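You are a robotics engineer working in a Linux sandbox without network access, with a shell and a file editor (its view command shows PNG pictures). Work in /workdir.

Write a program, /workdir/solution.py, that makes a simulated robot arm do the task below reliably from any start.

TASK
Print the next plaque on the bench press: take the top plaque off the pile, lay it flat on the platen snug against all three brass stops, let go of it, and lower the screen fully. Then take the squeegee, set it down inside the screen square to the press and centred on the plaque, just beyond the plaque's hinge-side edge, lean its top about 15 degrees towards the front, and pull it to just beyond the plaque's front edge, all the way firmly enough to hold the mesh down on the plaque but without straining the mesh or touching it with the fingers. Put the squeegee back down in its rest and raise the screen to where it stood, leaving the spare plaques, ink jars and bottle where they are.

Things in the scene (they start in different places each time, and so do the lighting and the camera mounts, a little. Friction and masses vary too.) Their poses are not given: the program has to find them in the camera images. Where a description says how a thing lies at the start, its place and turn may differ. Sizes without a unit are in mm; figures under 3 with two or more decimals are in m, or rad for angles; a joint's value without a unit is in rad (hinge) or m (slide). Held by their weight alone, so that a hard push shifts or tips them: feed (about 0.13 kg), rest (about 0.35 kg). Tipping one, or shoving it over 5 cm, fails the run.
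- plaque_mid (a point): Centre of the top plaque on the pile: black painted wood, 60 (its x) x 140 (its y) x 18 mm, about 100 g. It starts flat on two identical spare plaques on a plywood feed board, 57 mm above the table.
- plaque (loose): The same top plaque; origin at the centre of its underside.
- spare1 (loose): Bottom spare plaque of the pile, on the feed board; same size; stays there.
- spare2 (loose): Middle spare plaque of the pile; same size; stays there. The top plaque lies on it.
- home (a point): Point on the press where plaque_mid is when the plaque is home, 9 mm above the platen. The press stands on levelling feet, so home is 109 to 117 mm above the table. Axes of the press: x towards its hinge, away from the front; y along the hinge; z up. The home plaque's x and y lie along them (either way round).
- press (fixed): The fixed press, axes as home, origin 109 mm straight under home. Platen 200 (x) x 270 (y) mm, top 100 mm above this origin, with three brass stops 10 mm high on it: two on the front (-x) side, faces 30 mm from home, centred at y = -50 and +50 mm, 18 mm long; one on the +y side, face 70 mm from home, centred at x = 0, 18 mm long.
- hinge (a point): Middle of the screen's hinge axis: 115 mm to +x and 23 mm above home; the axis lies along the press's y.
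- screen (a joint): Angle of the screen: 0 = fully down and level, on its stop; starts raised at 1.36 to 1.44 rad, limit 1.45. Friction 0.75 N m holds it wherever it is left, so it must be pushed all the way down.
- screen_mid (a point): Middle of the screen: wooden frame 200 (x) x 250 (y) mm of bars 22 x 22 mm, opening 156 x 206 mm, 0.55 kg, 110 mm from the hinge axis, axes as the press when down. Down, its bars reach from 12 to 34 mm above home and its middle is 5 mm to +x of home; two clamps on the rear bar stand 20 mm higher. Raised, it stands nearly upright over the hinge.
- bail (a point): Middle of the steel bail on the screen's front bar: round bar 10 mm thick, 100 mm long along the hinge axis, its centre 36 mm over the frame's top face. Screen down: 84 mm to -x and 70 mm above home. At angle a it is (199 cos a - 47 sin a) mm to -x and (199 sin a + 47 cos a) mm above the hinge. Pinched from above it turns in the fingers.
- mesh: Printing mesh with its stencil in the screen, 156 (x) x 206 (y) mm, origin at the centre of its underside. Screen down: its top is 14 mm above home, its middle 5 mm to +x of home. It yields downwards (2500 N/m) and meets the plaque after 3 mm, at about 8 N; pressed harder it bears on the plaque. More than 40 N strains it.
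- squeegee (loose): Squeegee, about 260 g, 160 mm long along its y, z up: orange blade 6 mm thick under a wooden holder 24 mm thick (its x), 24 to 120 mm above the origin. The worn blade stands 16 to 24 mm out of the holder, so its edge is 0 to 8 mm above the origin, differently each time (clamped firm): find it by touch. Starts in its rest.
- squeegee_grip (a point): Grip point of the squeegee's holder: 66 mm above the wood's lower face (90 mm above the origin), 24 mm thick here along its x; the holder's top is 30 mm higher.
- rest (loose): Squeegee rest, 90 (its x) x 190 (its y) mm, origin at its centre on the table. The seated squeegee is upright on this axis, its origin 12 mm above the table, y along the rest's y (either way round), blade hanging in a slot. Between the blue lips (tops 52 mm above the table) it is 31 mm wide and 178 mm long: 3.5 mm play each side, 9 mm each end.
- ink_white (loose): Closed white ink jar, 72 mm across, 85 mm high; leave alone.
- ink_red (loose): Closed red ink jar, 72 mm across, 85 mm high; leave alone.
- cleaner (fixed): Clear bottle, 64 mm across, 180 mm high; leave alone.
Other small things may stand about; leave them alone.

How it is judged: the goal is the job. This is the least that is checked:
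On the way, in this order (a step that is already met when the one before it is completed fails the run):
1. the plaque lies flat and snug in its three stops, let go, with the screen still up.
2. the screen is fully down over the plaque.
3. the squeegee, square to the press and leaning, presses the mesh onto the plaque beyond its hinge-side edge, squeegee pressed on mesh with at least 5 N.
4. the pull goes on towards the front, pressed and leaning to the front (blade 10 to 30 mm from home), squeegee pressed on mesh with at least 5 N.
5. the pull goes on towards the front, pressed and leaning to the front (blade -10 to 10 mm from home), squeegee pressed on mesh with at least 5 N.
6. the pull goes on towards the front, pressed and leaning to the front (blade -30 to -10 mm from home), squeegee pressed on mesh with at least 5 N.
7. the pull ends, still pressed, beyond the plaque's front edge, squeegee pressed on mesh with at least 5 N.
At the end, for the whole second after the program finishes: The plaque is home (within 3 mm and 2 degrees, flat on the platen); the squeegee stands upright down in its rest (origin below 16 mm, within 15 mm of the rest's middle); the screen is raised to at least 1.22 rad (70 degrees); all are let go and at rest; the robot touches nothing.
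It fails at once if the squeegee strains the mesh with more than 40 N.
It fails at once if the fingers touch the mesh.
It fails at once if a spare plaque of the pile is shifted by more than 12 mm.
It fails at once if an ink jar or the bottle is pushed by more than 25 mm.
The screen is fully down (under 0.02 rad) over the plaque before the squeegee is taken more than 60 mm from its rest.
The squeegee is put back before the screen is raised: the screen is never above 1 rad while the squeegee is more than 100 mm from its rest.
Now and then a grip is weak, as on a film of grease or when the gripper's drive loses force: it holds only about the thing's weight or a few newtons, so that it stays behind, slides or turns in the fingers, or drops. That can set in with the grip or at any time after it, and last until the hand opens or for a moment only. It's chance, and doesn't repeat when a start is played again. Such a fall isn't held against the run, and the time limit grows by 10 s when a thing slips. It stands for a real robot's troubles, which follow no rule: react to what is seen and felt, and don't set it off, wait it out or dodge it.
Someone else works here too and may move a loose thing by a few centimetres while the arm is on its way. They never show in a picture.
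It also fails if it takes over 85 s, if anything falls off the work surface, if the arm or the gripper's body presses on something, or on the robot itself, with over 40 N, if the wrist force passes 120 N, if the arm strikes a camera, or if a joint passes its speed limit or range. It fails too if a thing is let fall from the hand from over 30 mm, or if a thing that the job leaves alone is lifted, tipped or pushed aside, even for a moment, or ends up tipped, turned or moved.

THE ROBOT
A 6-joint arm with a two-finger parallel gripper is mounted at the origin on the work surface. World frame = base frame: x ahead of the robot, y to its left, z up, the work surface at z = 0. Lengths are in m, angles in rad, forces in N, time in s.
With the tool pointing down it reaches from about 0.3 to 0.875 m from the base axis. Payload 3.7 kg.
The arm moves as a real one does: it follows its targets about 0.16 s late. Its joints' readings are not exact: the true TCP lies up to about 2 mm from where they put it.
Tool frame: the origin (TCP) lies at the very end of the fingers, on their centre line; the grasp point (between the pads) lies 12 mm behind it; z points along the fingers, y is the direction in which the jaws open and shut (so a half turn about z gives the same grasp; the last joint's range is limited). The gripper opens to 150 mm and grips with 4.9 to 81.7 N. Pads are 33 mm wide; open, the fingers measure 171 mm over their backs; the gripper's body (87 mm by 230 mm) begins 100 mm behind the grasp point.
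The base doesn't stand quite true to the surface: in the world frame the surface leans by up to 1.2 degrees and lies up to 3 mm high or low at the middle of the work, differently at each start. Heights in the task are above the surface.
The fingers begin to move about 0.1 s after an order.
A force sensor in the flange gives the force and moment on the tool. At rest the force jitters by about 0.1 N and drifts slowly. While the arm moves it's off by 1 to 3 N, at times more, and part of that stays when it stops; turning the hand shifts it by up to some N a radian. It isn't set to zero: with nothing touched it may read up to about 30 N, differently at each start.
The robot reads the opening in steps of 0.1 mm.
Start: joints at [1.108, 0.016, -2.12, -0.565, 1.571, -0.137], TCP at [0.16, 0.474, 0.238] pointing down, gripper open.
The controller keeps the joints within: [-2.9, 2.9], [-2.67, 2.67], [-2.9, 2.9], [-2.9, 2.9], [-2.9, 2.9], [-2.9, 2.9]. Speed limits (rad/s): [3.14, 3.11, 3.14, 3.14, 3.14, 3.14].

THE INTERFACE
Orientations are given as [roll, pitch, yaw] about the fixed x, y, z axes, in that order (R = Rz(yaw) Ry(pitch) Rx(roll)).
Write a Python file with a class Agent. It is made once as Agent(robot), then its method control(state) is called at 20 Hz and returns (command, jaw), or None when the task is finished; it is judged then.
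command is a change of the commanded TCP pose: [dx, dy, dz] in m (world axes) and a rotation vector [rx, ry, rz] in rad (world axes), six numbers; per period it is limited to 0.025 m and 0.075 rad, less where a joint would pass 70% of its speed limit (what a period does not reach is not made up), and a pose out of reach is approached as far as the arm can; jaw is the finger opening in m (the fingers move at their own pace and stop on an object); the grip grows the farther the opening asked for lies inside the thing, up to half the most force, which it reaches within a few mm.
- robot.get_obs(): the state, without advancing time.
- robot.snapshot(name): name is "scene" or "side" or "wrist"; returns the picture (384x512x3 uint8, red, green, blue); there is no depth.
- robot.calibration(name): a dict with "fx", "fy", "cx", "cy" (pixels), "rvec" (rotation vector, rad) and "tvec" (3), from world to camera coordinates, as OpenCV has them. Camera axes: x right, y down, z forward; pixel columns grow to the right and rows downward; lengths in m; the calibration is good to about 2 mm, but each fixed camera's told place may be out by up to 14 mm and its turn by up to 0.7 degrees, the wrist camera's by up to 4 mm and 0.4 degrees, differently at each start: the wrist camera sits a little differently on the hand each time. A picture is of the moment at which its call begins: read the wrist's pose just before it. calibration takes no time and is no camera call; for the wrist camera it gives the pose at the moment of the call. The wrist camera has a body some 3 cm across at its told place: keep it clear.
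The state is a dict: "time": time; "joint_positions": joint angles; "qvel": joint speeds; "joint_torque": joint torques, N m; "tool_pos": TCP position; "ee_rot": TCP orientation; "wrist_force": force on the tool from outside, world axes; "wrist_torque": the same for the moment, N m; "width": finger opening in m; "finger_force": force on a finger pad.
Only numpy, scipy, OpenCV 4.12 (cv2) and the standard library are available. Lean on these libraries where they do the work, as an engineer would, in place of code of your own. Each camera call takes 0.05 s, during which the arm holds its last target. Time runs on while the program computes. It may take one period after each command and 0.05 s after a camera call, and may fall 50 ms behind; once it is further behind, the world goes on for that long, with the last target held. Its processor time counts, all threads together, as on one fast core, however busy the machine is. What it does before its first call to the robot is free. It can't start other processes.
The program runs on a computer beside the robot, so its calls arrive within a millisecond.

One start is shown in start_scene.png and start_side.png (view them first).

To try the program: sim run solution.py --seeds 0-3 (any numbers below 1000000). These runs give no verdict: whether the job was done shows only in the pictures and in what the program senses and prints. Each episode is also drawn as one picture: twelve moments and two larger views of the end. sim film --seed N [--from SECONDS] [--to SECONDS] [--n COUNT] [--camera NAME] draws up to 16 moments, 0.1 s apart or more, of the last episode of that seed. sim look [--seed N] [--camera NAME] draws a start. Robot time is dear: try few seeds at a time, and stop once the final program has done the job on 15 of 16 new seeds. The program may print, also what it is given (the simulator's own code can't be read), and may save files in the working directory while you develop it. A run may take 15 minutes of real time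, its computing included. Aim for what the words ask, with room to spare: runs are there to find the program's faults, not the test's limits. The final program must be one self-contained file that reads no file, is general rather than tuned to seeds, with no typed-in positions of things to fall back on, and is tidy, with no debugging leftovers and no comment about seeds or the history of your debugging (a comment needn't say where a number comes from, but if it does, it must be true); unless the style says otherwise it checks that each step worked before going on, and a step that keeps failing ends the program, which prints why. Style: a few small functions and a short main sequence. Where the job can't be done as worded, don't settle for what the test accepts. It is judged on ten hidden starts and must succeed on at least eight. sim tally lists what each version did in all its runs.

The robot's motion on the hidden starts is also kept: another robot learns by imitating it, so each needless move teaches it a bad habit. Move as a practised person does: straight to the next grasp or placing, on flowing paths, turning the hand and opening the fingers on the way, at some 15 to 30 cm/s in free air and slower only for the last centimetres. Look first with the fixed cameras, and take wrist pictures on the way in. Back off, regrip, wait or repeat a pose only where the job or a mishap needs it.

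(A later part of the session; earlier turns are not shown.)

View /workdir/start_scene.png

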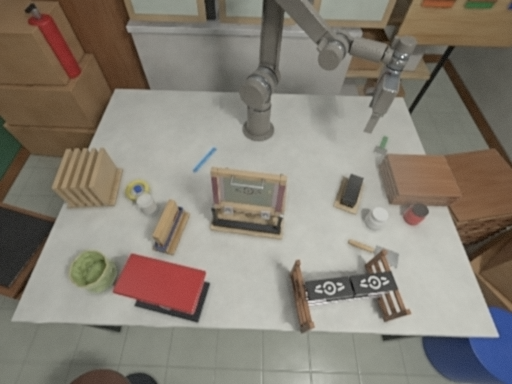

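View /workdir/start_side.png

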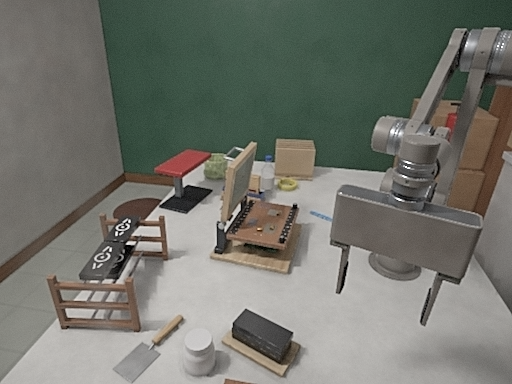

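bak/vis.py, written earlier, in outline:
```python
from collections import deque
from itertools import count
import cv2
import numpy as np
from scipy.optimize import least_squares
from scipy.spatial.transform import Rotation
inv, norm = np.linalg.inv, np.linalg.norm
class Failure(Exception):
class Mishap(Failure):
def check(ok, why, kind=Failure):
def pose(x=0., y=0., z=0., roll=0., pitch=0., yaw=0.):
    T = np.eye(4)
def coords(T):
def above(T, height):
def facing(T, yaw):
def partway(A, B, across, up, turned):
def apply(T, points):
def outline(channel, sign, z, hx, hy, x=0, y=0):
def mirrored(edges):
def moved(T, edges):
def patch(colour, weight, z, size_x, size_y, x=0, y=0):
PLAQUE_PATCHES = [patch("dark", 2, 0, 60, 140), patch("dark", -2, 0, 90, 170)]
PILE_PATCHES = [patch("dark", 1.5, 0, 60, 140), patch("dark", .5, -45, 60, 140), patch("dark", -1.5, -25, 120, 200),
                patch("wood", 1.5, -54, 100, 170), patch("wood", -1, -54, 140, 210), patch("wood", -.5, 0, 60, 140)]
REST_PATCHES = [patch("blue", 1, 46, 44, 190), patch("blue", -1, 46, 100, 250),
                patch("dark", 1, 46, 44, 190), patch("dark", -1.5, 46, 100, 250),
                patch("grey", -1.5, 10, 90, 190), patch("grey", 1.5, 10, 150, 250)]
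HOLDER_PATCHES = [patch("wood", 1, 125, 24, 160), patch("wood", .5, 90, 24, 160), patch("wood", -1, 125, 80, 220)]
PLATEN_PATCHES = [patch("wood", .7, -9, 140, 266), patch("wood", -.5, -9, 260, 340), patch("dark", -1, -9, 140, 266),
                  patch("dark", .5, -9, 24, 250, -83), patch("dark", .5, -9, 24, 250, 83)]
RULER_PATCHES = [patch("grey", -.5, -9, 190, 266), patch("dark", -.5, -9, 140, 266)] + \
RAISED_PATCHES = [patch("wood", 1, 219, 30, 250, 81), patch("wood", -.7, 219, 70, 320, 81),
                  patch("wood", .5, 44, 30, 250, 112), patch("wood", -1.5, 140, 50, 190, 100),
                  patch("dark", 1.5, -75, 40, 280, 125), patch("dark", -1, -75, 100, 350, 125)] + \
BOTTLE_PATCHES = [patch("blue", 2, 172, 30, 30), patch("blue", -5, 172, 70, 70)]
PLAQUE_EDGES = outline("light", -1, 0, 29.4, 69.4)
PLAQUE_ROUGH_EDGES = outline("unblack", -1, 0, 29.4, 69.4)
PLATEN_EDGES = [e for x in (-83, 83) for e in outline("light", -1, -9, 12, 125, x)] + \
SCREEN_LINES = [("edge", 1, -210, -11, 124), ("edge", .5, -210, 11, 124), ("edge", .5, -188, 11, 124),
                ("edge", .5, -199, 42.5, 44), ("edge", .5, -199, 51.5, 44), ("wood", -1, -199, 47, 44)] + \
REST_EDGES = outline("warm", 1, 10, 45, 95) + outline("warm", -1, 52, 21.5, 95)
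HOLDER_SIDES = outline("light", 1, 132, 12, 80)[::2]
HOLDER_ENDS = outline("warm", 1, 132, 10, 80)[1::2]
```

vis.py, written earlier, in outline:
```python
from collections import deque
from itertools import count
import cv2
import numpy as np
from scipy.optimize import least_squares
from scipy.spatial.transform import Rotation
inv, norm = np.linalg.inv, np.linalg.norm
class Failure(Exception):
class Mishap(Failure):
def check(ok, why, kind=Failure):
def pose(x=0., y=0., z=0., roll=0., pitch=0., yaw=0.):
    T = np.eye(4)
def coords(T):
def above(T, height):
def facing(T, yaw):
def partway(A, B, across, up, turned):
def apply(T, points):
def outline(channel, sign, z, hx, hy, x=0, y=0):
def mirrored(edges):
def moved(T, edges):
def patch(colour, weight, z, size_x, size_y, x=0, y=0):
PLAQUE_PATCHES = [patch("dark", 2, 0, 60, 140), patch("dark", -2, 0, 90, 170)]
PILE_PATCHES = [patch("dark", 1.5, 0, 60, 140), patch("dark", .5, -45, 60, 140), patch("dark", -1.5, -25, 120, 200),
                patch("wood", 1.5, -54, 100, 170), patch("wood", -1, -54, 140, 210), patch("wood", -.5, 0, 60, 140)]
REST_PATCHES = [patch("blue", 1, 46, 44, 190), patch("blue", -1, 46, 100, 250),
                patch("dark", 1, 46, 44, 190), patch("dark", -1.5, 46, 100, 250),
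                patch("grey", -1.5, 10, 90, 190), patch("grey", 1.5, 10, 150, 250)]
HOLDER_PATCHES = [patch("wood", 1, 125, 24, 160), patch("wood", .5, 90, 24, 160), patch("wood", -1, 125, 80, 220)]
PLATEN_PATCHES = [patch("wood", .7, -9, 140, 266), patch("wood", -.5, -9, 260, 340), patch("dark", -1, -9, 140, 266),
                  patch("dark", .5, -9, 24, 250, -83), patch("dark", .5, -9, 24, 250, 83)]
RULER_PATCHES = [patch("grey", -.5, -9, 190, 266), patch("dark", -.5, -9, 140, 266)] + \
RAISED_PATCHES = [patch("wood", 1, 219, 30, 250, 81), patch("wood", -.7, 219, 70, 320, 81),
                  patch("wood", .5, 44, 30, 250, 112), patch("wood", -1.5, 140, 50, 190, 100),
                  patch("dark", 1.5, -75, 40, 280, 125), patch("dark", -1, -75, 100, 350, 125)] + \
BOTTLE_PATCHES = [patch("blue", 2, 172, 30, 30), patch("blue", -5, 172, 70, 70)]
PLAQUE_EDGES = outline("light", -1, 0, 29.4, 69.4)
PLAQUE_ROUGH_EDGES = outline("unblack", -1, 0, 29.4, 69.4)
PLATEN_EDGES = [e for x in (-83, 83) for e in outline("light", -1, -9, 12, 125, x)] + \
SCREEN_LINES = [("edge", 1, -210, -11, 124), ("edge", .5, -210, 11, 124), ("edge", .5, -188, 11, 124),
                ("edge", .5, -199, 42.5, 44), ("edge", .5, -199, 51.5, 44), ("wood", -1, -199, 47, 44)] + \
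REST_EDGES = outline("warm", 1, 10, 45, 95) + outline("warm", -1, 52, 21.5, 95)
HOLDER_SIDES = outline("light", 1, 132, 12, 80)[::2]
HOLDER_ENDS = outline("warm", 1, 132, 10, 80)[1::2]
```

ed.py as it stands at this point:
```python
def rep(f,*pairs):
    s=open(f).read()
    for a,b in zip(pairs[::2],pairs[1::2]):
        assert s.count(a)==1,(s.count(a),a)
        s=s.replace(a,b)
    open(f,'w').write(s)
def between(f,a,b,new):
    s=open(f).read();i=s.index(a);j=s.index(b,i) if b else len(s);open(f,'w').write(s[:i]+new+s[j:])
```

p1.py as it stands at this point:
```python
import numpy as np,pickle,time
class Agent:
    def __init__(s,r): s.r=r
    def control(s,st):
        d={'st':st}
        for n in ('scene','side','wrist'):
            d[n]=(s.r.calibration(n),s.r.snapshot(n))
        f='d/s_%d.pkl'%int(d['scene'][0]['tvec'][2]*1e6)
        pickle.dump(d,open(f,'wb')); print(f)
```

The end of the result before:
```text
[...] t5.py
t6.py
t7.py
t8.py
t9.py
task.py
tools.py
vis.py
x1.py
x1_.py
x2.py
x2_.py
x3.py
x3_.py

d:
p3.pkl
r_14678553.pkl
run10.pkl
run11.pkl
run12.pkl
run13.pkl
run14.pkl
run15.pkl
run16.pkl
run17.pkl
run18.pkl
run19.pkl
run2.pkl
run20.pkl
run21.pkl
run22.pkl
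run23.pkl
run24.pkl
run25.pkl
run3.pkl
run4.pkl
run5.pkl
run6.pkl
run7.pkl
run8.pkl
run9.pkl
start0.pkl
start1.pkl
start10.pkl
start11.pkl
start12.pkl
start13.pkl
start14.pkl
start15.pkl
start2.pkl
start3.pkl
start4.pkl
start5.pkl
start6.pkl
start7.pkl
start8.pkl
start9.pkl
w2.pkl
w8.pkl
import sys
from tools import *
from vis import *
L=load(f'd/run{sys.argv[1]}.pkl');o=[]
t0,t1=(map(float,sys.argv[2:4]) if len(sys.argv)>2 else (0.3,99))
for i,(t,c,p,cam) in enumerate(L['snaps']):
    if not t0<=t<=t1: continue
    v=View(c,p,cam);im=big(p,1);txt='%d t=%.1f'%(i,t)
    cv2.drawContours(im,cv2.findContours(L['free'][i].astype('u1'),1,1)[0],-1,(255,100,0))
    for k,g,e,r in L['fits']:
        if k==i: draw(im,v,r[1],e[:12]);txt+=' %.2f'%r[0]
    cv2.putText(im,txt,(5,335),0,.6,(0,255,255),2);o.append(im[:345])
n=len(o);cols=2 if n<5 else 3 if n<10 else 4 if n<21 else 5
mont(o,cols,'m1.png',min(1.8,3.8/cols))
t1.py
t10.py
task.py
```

```bash
cd /workdir; cat p0.py t1.py t10.py tools.py
```

```text
import numpy as np,cv2,pickle,time,glob
from scipy.spatial.transform import Rotation as R
np.set_printoptions(precision=4,suppress=True)
class Agent:
    def __init__(s,r): s.r=r
    def control(s,st):
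        print(st)
        Rt=R.from_euler('xyz',st['ee_rot']).as_matrix()
        print(Rt)
        for n in ('scene','side','wrist'):
            c=s.r.calibration(n); print(n,c)
            Rc=cv2.Rodrigues(np.array(c['rvec']))[0]; p=-Rc.T@np.array(c['tvec'])
            print(p,Rc.T)
        print(Rt.T@(p-st['tool_pos']),Rt.T@Rc.T)
        return None
from tools import *
from vis import *
import time
cv2.setNumThreads(1)
np.set_printoptions(precision=1)
o=[]
for i in range(16):
    d=load(f'd/start{i}.pkl');t=time.time()
    V=[View(d[n][1],d[n][0]) for n in('scene','side')]
    r=survey(*V)
    print(i,'%.2f'%(time.time()-t),*['%.2f %s'%(s,coords(T)[[0,1,5]]*[1,1,57.3]) for s,T in r],coords(inv(r[0][1])@r[1][1])[[0,1,5]]*[1,1,57.3])
    for v,n in zip(V,('scene','side')):
        im=big(d[n][1],1.3)
        for (s,T),e in zip(r,(PLATEN_EDGES[:8]+outline(0,0,230,11,125,80),PLAQUE_EDGES,REST_EDGES[:4]+HOLDER_EDGES,outline(0,0,180,15,15))): draw(im,v,T,e,1.3)
        o.append(im[160:360,110:570] if n=='scene' else cv2.resize(im[170:470,130:590],(460,200)))
mont(o,4,'m1.png')
from tools import *
from lib import *
import warnings;warnings.simplefilter('ignore')
np.set_printoptions(precision=1)
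RES=[];o=[]
for sd in range(5,19):
    L=load(f'd/run{sd}.pkl');S=survey(*[View(*L['snaps'][i][1:3]) for i in (1,2)])
    P=[r[1] for k,g,e,r in L['fits'] if len(e)>40 and r[0]>.8][-1]
    pl=[r[1] for k,g,e,r in L['fits'] if len(e)==4 and r[0]>.8][3]
    F=[(k,r[1]) for k,g,e,r in L['fits'] if len(e)==12];T=F[-1][1]
    c=coords(inv(P)@T);c[2]=coords(inv(P)@pl)[2]-66;T0=P@pose(*c);zs=[];z2=[]
    for k,T in F:
        t,c,p,cam=L['snaps'][k];v=View(c,p,cam);v.free=L['free'][k].astype('f4');zs.append(T[2,3]-T0[2,3])
        a,T1=fit(v,T0,REST_EDGES+HOLDER_EDGES,(20,20,.01,.001,.001,.2));r=[]
        for e in REST_EDGES+HOLDER_EDGES:
            q,seen,n,_=match_edges(v,T1,[e],3);r.append(np.median(((v.project(T1,q)-seen)*n).sum(1)))
        RES.append(r)
        if k==F[1][0] and sd in(8,13,14,16):im=big(p,3.5);draw(im,v,T1,REST_EDGES+HOLDER_EDGES,3.5);o.append(im[280:1150,560:1040])
    print(sd,(P-S[0])[:2,3],(pl-S[1])[:2,3],(T-S[2])[:2,3],np.array(zs))
print(np.nanmedian(RES,0),np.nanstd(RES,0));mont(o,4,'m1.png')
import pickle,cv2,numpy as np
from mont import mont
from scipy.spatial.transform import Rotation as R
np.set_printoptions(precision=4,suppress=True,linewidth=170)
def load(f): return pickle.load(open(f,'rb'))
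def proj(c,P):
    q=np.asarray(P)@cv2.Rodrigues(np.array(c['rvec']))[0].T+c['tvec']
    return q[...,:2]/q[...,2:]*c['fx']+[c['cx'],c['cy']]
def top(c,im,z,x0,x1,y0,y1,res,grid=.1):
    X,Y=np.meshgrid(np.arange(x0,x1,res),np.arange(y0,y1,res),indexing='ij')
    uv=proj(c,np.stack([X,Y,X*0+z],-1)).astype('f4')
    o=cv2.remap(im[...,::-1],uv,None,cv2.INTER_CUBIC)
    for x in np.arange(np.ceil(x0/grid)*grid,x1,grid):
        for y in np.arange(np.ceil(y0/grid)*grid,y1,grid):
            p=(int(round((y-y0)/res)),int(round((x-x0)/res)));cv2.circle(o,p,2,(0,255,0),-1);cv2.putText(o,'%.1f,%.1f'%(x,y),p,0,.35,(255,0,0))
    return o
def draw(im,v,T,edges,s=1,col=(0,255,0)):
    for _,_,a,b in edges:
        u=((v.project(T,[a,b])+.5)*s-.5)*16
        if np.abs(u).max()<1e6: cv2.line(im,tuple(u[0].astype(int)),tuple(u[1].astype(int)),col,1,cv2.LINE_AA,4)
def big(p,s): return cv2.resize(p[...,::-1],None,fx=s,fy=s,interpolation=cv2.INTER_CUBIC)
```

```bash
cd /workdir; cat > p4.py <<'E'
import pickle
class Agent:
    def __init__(s,r): s.r=r
    def control(s,st):
        d={n:(s.r.snapshot(n),s.r.calibration(n)) for n in('scene','side','wrist')}; d['st']=st
        f='d/s_%d.pkl'%int(d['scene'][1]['tvec'][2]*1e7); pickle.dump(d,open(f,'wb')); print(f)
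E
cat > grab.sh <<'E'
sim run p4.py --seeds $1 > g.txt
python3 - <<'P'
import re,os
for b in re.split(r'(?m)^(?=seed \d+:)',open('g.txt').read()):
    m=re.search(r'seed (\d+):.*?(d/s_\d+.pkl)',b,re.S)
    if m: os.rename(m[2],f'd/start{m[1]}.pkl')
P
tail -3 g.txt
E
time sh grab.sh 100-139
cat > t11.py <<'E'
from tools import *
from vis import *
import glob,re,sys
np.set_printoptions(precision=0)
def starts():
    D={int(re.findall(r'\d+',f)[0]):load(f) for f in glob.glob('d/start*.pkl')}
    for s in range(16,26):
        L=load(f'd/run{s}.pkl');D[s]={n:(L['snaps'][i][2],L['snaps'][i][1]) for i,n in enumerate(('wrist','scene','side'))}
    return dict(sorted(D.items()))
if __name__=='__main__':
  o=[];S={}
  for i,d in starts().items():
    if i<int(sys.argv[1]): continue
    V=[View(d[n][1],d[n][0]) for n in('scene','side')]
    im=big(d['scene'][0],1.3)
    try:
        r=S[i]=survey(*V)
        print(i,*[coords(T)[[0,1,5]]*[1,1,57.3] for T in r],*[coords(inv(r[0])@r[k])[[0,1,5]]*[1,1,57.3] for k in(1,2)])
        for T,e in zip(r,(outline(0,0,230,11,125,80),PLAQUE_EDGES,REST_EDGES[:4]+HOLDER_SIDES,outline(0,0,180,15,15))): draw(im,V[0],T,e,1.3)
    except Failure as e: print(i,e)
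    im=im[170:360,130:530].copy();cv2.putText(im,str(i),(3,15),0,.5,(0,0,255),2);o.append(im)
  pickle.dump(S,open('d/S.pkl','wb'))
  mont(o[:36],4,'m1.png')
  if o[36:]: mont(o[36:72],4,'m2.png')
E
python3 t11.py 0
```

```text
  printed:
    d/s_15122784.pkl
40 run

real	0m37.174s
user	0m0.050s
sys	0m0.016s
Traceback (most recent call last):
  File "/workdir/t11.py", line 14, in <module>
    V=[View(d[n][1],d[n][0]) for n in('scene','side')]
       ~~~~^^^^^^^^^^^^^^^^^
  File "/workdir/vis.py", line 127, in __init__
    self.K = np.array([[c["fx"], 0, c["cx"]], [0, c["fy"], c["cy"]], [0, 0, 1]])
                        ~^^^^^^
IndexError: only integers, slices (`:`), ellipsis (`...`), numpy.newaxis (`None`) and integer or boolean arrays are valid indices
```

```bash
cd /workdir; python3 -c "
from tools import *
for f in 0,100:
  d=load(f'd/start{f}.pkl');print({k:[type(x) for x in v] for k,v in d.items() if k!='st'})
for s in range(16,26):
  L=load(f'd/run{s}.pkl');print([type(x) for x in L['snaps'][1]])
"
```

```text
{'scene': [<class 'dict'>, <class 'numpy.ndarray'>], 'side': [<class 'dict'>, <class 'numpy.ndarray'>], 'wrist': [<class 'dict'>, <class 'numpy.ndarray'>]}
{'scene': [<class 'numpy.ndarray'>, <class 'dict'>], 'side': [<class 'numpy.ndarray'>, <class 'dict'>], 'wrist': [<class 'numpy.ndarray'>, <class 'dict'>]}
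[<class 'float'>, <class 'dict'>, <class 'numpy.ndarray'>, <class 'numpy.ndarray'>]
[<class 'float'>, <class 'dict'>, <class 'numpy.ndarray'>, <class 'numpy.ndarray'>]
[<class 'float'>, <class 'dict'>, <class 'numpy.ndarray'>, <class 'numpy.ndarray'>]
[<class 'float'>, <class 'dict'>, <class 'numpy.ndarray'>, <class 'numpy.ndarray'>]
[<class 'float'>, <class 'dict'>, <class 'numpy.ndarray'>, <class 'numpy.ndarray'>]
[<class 'float'>, <class 'dict'>, <class 'numpy.ndarray'>, <class 'numpy.ndarray'>]
[<class 'float'>, <class 'dict'>, <class 'numpy.ndarray'>, <class 'numpy.ndarray'>]
[<class 'float'>, <class 'dict'>, <class 'numpy.ndarray'>, <class 'numpy.ndarray'>]
[<class 'float'>, <class 'dict'>, <class 'numpy.ndarray'>, <class 'numpy.ndarray'>]
[<class 'float'>, <class 'dict'>, <class 'numpy.ndarray'>, <class 'numpy.ndarray'>]
```

```bash
cd /workdir; python3 - <<'E'
from ed import *
rep('t11.py',"    return dict(sorted","    for d in D.values():\n        for n in('wrist','scene','side'):\n            if isinstance(d[n][0],dict): d[n]=d[n][::-1]\n    return dict(sorted")
E
python3 t11.py 0
```

```text
0 [521. -86.  -8.] [ 449. -330.   77.] [353. 348.  73.] [ 504. -468.    0.] [ -37. -252.   85.] [-227.  406.   81.]
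1 [570.  98.   8.] [ 426. -246.   92.] [396. 364.  90.] [ 546. -456.    0.] [-191. -321.   84.] [-135.  287.   82.]
2 [536.  -7.  -8.] [ 506. -310.   71.] [518. 314.  79.] [ 576. -474.    0.] [  12. -304.   79.] [-62. 315.  87.]
3 [536. -10.   4.] [ 564. -340.   92.] [544. 196.  90.] [ 576. -510.    0.] [   5. -331.   88.] [ 22. 205.  86.]
4 [555.  11.  -6.] [ 446. -373.   54.] [470. 370.  90.] [ 546. -498.    0.] [ -68. -393.   60.] [-122.  348.   96.]
5 [549. -33.  -4.] [400. 357.  83.] [ 462. -335.   79.] [ 516. -468.    0.] [-176.  378.   87.] [ -66. -308.   83.]
6 [570.  56.   0.] [432. 374.  90.] [ 371. -275.  103.] [ 564. -486.    0.] [-138.  318.   90.] [-199. -331.  103.]
7 [546.  63.  -6.] [ 506. -236.   90.] [455. 331.  83.] [ 486. -444.    0.] [  -9. -301.   96.] [-119.  258.   89.]
8 [519.  33.   6.] [479. 279.  99.] [ 454. -296.   84.] [ 546. -510.    0.] [-14. 249.  93.] [ -98. -321.   78.]
9 [505. -84.   6.] [407. 350. 116.] [ 498. -395.   75.] [ 540. -528.    0.] [-52. 442. 110.] [ -39. -308.   69.]
10 [571. -16.  -8.] [ 466. -274.  103.] [450. 320.  84.] [ 534. -486.    0.] [ -68. -271.  111.] [-167.  316.   92.]
11 [417.  65. -10.] [434. 357.  60.] [ 446. -344.   92.] [ 564. -504.    0.] [-34. 291.  70.] [  99. -397.  102.]
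12 [504. 125.  -8.] [ 564. -176.   96.] [500. 330.  90.] [ 540. -522.    0.] [ 100. -289.  104.] [-33. 203.  98.]
13 [558.  32.  -6.] [ 400. -244.   77.] [395. 332. 103.] [ 486. -474.    0.] [-129. -292.   83.] [-194.  280.  109.]
14 [535.  17.   8.] [517. 261. 101.] [ 510. -234.   77.] [ 552. -474.    0.] [ 17. 244.  93.] [ -60. -245.   69.]
15 [521.  15.  -8.] [496. 356.  88.] [ 559. -374.  103.] [ 558. -492.    0.] [-73. 334.  96.] [  91. -380.  111.]
16 [561.  58.  -4.] [ 459. -197.  126.] [457. 313.  97.] [ 522. -438.    0.] [ -83. -262.  130.] [-121.  247.  101.]
17 [534. -22.  -2.] [421. 318. 103.] [ 550. -326.   94.] [ 504. -480.    0.] [-125.  336.  105.] [  26. -303.   96.]
18 [451. -41.  -8.] [484. 355. 109.] [ 416. -367.   97.] [ 516. -486.    0.] [-22. 397. 117.] [  11. -327.  105.]
19 [546. -14. -10.] [330. 322.  83.] [ 506. -284.   88.] [ 492. -462.    0.] [-270.  294.   93.] [   8. -272.   98.]
20 [494. -30.   0.] [383. 251. 120.] [ 532. -403.   83.] [ 468. -510.    0.] [-111.  281.  120.] [  38. -373.   83.]
21 [587.  -4.  -8.] [551. 268.  71.] [ 376. -256.   96.] [ 480. -468.    0.] [-73. 264.  79.] [-174. -280.  104.]
22 [566.  10.   2.] [393. 374. 120.] [ 427. -351.   75.] [ 552. -480.    0.] [-161.  370.  118.] [-152. -355.   73.]
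23 [473.  32.  -8.] [ 466. -214.   96.] [540. 296.  84.] [ 528. -450.    0.] [  28. -245.  104.] [ 29. 270.  92.]
24 [510.  94.   0.] [ 503. -244.   99.] [376. 404.  86.] [ 528. -432.    0.] [  -7. -338.   99.] [-134.  310.   86.]
25 [520. -86.  -2.] [ 530. -362.   88.] [453. 192. 105.] [ 504. -510.    0.] [  20. -275.   90.] [-77. 275. 107.]
100 [501. -18. -10.] [462. 522.  45.] [ 594. -294.   84.] [ 516. -462.    0.] [-132.  525.   55.] [ 140. -256.   94.]
101 [570. -24.   2.] [402. 491.  60.] [516. 246.  97.] [ 576. -480.    0.] [-150.  520.   58.] [-44. 272.  95.]
102 [530. -10.  -2.] [ 415. -372.   77.] [484. 396.  86.] [ 486. -510.    0.] [-102. -366.   79.] [-60. 404.  88.]
103 [567. -96.   6.] [410. 368. 120.] [ 390. -384.   99.] [ 534. -468.    0.] [-108.  478.  114.] [-206. -268.   93.]
104 [514.   6.  -8.] [458. 282.  81.] [ 510. -280.   92.] [ 516. -492.    0.] [-94. 266.  89.] [  36. -284.  100.]
105 [544.  24.  -2.] [ 417. -404.   73.] [488. 294.  99.] [ 540. -510.    0.] [-112. -432.   75.] [-66. 268. 101.]
106 [500.  46.   0.] [454. 266.  84.] [ 372. -222.   75.] [ 492. -438.    0.] [-46. 220.  84.] [-128. -268.   75.]
107 [516. -20.   6.] [ 461. -299.  101.] [426. 306.  81.] [ 528. -456.    0.] [ -84. -271.   95.] [-55. 334.  75.]
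108 [530. -66.  -4.] [ 471. -382.  120.] [540. 184.  92.] [ 474. -516.    0.] [ -37. -319.  124.] [ -8. 250.  96.]
109 [551.  54.  -4.] [366. 310.  88.] [ 534. -180.   90.] [ 480. -432.    0.] [-203.  243.   92.] [  -1. -234.   94.]
110 [574.   0.   2.] [400. 270. 118.] [ 486. -379.   82.] [ 510. -498.    0.] [-164.  276.  116.] [-101. -376.   80.]
111 [466.  21.   4.] [490. 290.  98.] [ 426. -240.   94.] [ 498. -486.    0.] [ 43. 266.  94.] [ -58. -258.   90.]
112 [547.  48. -12.] [514. 296.  88.] [ 433. -275.  101.] [ 516. -498.    0.] [-84. 235. 100.] [ -44. -340.  113.]
113 [427.  36.   4.] [ 510. -270.   84.] [394. 280.  94.] [ 546. -486.    0.] [  61. -311.   80.] [-16. 246.  90.]
114 [534. -74.   6.] [444. 229.  82.] [ 469. -348.   71.] [ 534. -510.    0.] [-57. 311.  76.] [ -92. -265.   65.]
115 [587. -97.   6.] [ 440. -376.   88.] [435. 258.  79.] [ 558. -510.    0.] [-175. -262.   82.] [-115.  369.   73.]
116 [532.  37.   8.] [ 557. -315.   82.] [352. 290.  77.] [ 486. -474.    0.] [ -25. -352.   74.] [-143.  276.   69.]
117 [460.  30.  -4.] [ 513. -216.  105.] [373. 375.  82.] [ 474. -510.    0.] [  70. -242.  109.] [-111.  338.   86.]
118 [476. -47.  -6.] [ 436. -396.   86.] [429. 357. 101.] [ 534. -510.    0.] [  -3. -351.   92.] [-89. 397. 107.]
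119 [550.  22.  -4.] [371. 264.  62.] [ 556. -377.  105.] [ 528. -522.    0.] [-196.  229.   66.] [  33. -397.  109.]
120 [558. -31.   4.] [503. 281.  75.] [ 620. -264.   90.] [ 510. -522.    0.] [-33. 315.  71.] [  46. -237.   86.]
121 [550.  -4.   2.] [ 512. -414.  103.] [474. 280.  96.] [ 426. -318.    0.] [ -53. -408.  101.] [-66. 287.  94.]
122 [ 510. -112.   -6.] [480. 219.  81.] [ 440. -376.   96.] [ 564. -492.    0.] [-64. 327.  87.] [ -42. -269.  102.]
123 [525. -56.  -6.] [ 398. -317.   49.] [329. 328.  81.] [ 564. -450.    0.] [ -99. -273.   55.] [-235.  361.   87.]
124 [567.  42.   4.] [400. 386.  88.] [ 392. -286.   81.] [ 564. -480.    0.] [-142.  355.   84.] [-197. -314.   77.]
125 [445. -81.  -8.] [ 441. -375.   81.] [490. 200.  96.] [ 582. -504.    0.] [  37. -292.   89.] [  5. 284. 104.]
126 [559.  30.   8.] [381. 358. 122.] [ 369. -242.   77.] [ 534. -444.    0.] [-131.  350.  114.] [-226. -243.   69.]
127 [ 548. -109.    8.] [377. 385. 109.] [ 330. -350.   79.] [ 498. -438.    0.] [-101.  513.  101.] [-250. -209.   71.]
128 [476.  84.  -2.] [493. 373. 111.] [ 544. -246.   86.] [ 510. -444.    0.] [  7. 289. 113.] [  80. -328.   88.]
129 [539. -57.  10.] [408. 469.  54.] [480. 361. 107.] [ 480. -450.    0.] [-38. 541.  44.] [ 14. 422.  97.]
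130 [ 556. -114.    0.] [544. 219.  69.] [ 448. -399.   99.] [ 492. -510.    0.] [-12. 333.  69.] [-108. -285.   99.]
131 [499.  -2.  -8.] [403. 269.  77.] [ 491. -374.   99.] [ 552. -498.    0.] [-133.  254.   85.] [  44. -370.  107.]
132 [455.  26.   8.] [387. 323. 114.] [ 543. -275.  105.] [ 516. -450.    0.] [-26. 303. 106.] [  45. -310.   97.]
133 [534. -50.   2.] [ 533. -316.  126.] [400. 204.  96.] [ 588. -432.    0.] [ -11. -266.  124.] [-125.  258.   94.]
134 [524.  14.   4.] [448. 306.  79.] [ 394. -224.   86.] [ 492. -450.    0.] [-55. 297.  75.] [-146. -228.   82.]
135 [556. -17.   8.] [378. 319. 105.] [ 482. -237.   79.] [ 516. -456.    0.] [-130.  357.   97.] [-104. -208.   71.]
136 [556. -58.  -4.] [ 394. -320.   84.] [546. 193.  79.] [ 516. -498.    0.] [-143. -273.   88.] [-27. 250.  83.]
137 [517. -28.   4.] [348. 261. 103.] [ 450. -416.  101.] [ 552. -516.    0.] [-148.  300.   99.] [ -93. -382.   97.]
138 [545.  65.  10.] [ 536. -264.   90.] [376. 358.  83.] [ 552. -468.    0.] [ -65. -322.   80.] [-115.  318.   73.]
139 [576. -29.  -8.] [ 420. -326.   94.] [384. 361.  77.] [ 498. -492.    0.] [-113. -316.  102.] [-244.  359.   85.]
```

View /workdir/m2.png

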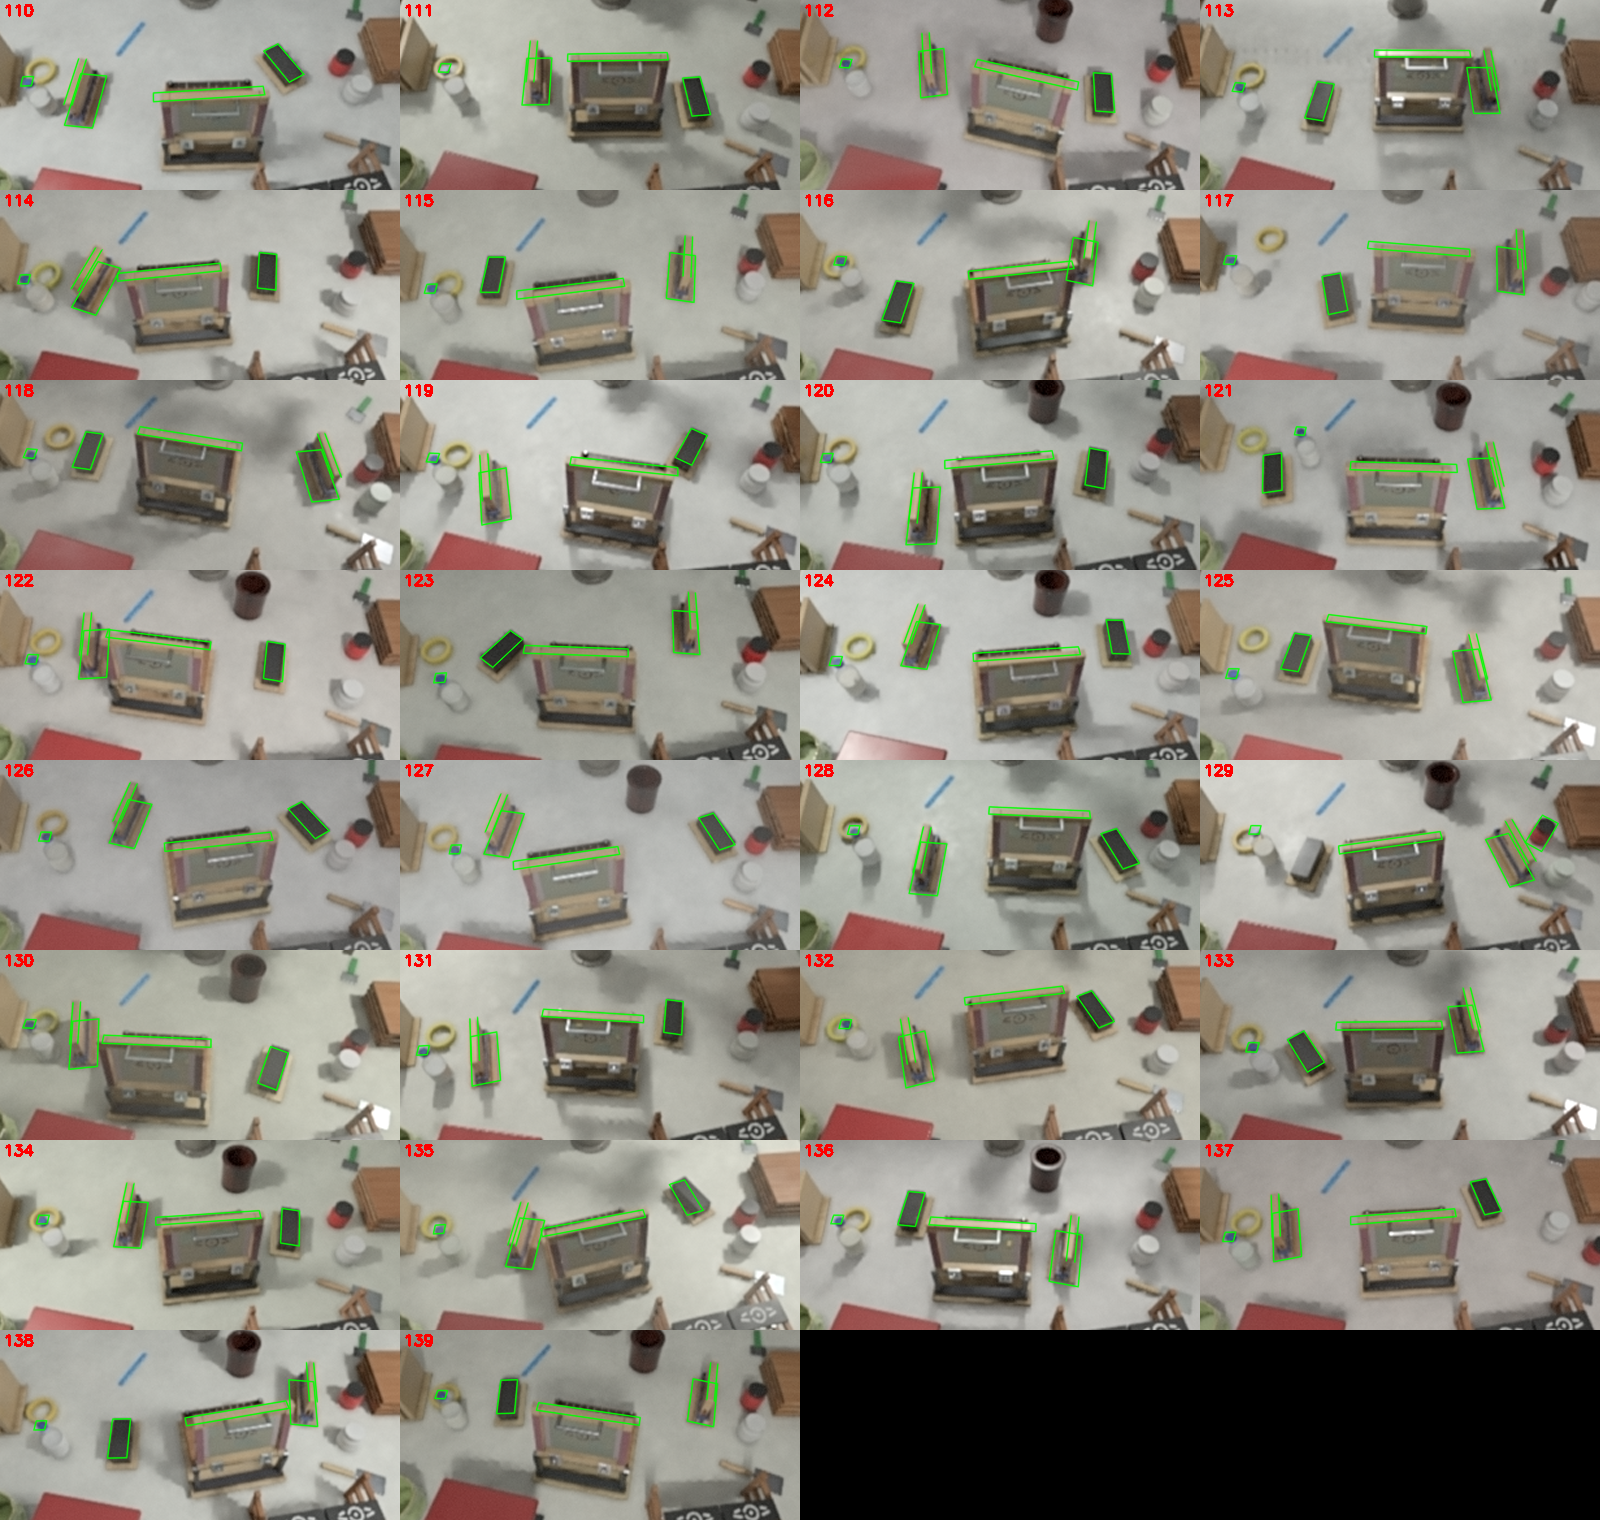

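```bash
cd /workdir; cat > t12.py <<'E'
from t11 import *
D=starts();o=[]
for i in (100,101,129,130,135):
    d=D[i];v=View(d['scene'][1],d['scene'][0])
    m=np.dstack([v.maps['dark'],v.maps['wood'],v.maps['blue']])*255
    o+=[big(d['scene'][0][150:260,110:410],2.6),big(m[150:260,110:410].astype('u1'),2.6)]
mont(o,2,'m1.png')
E
python3 t12.py
```

View /workdir/m1.png

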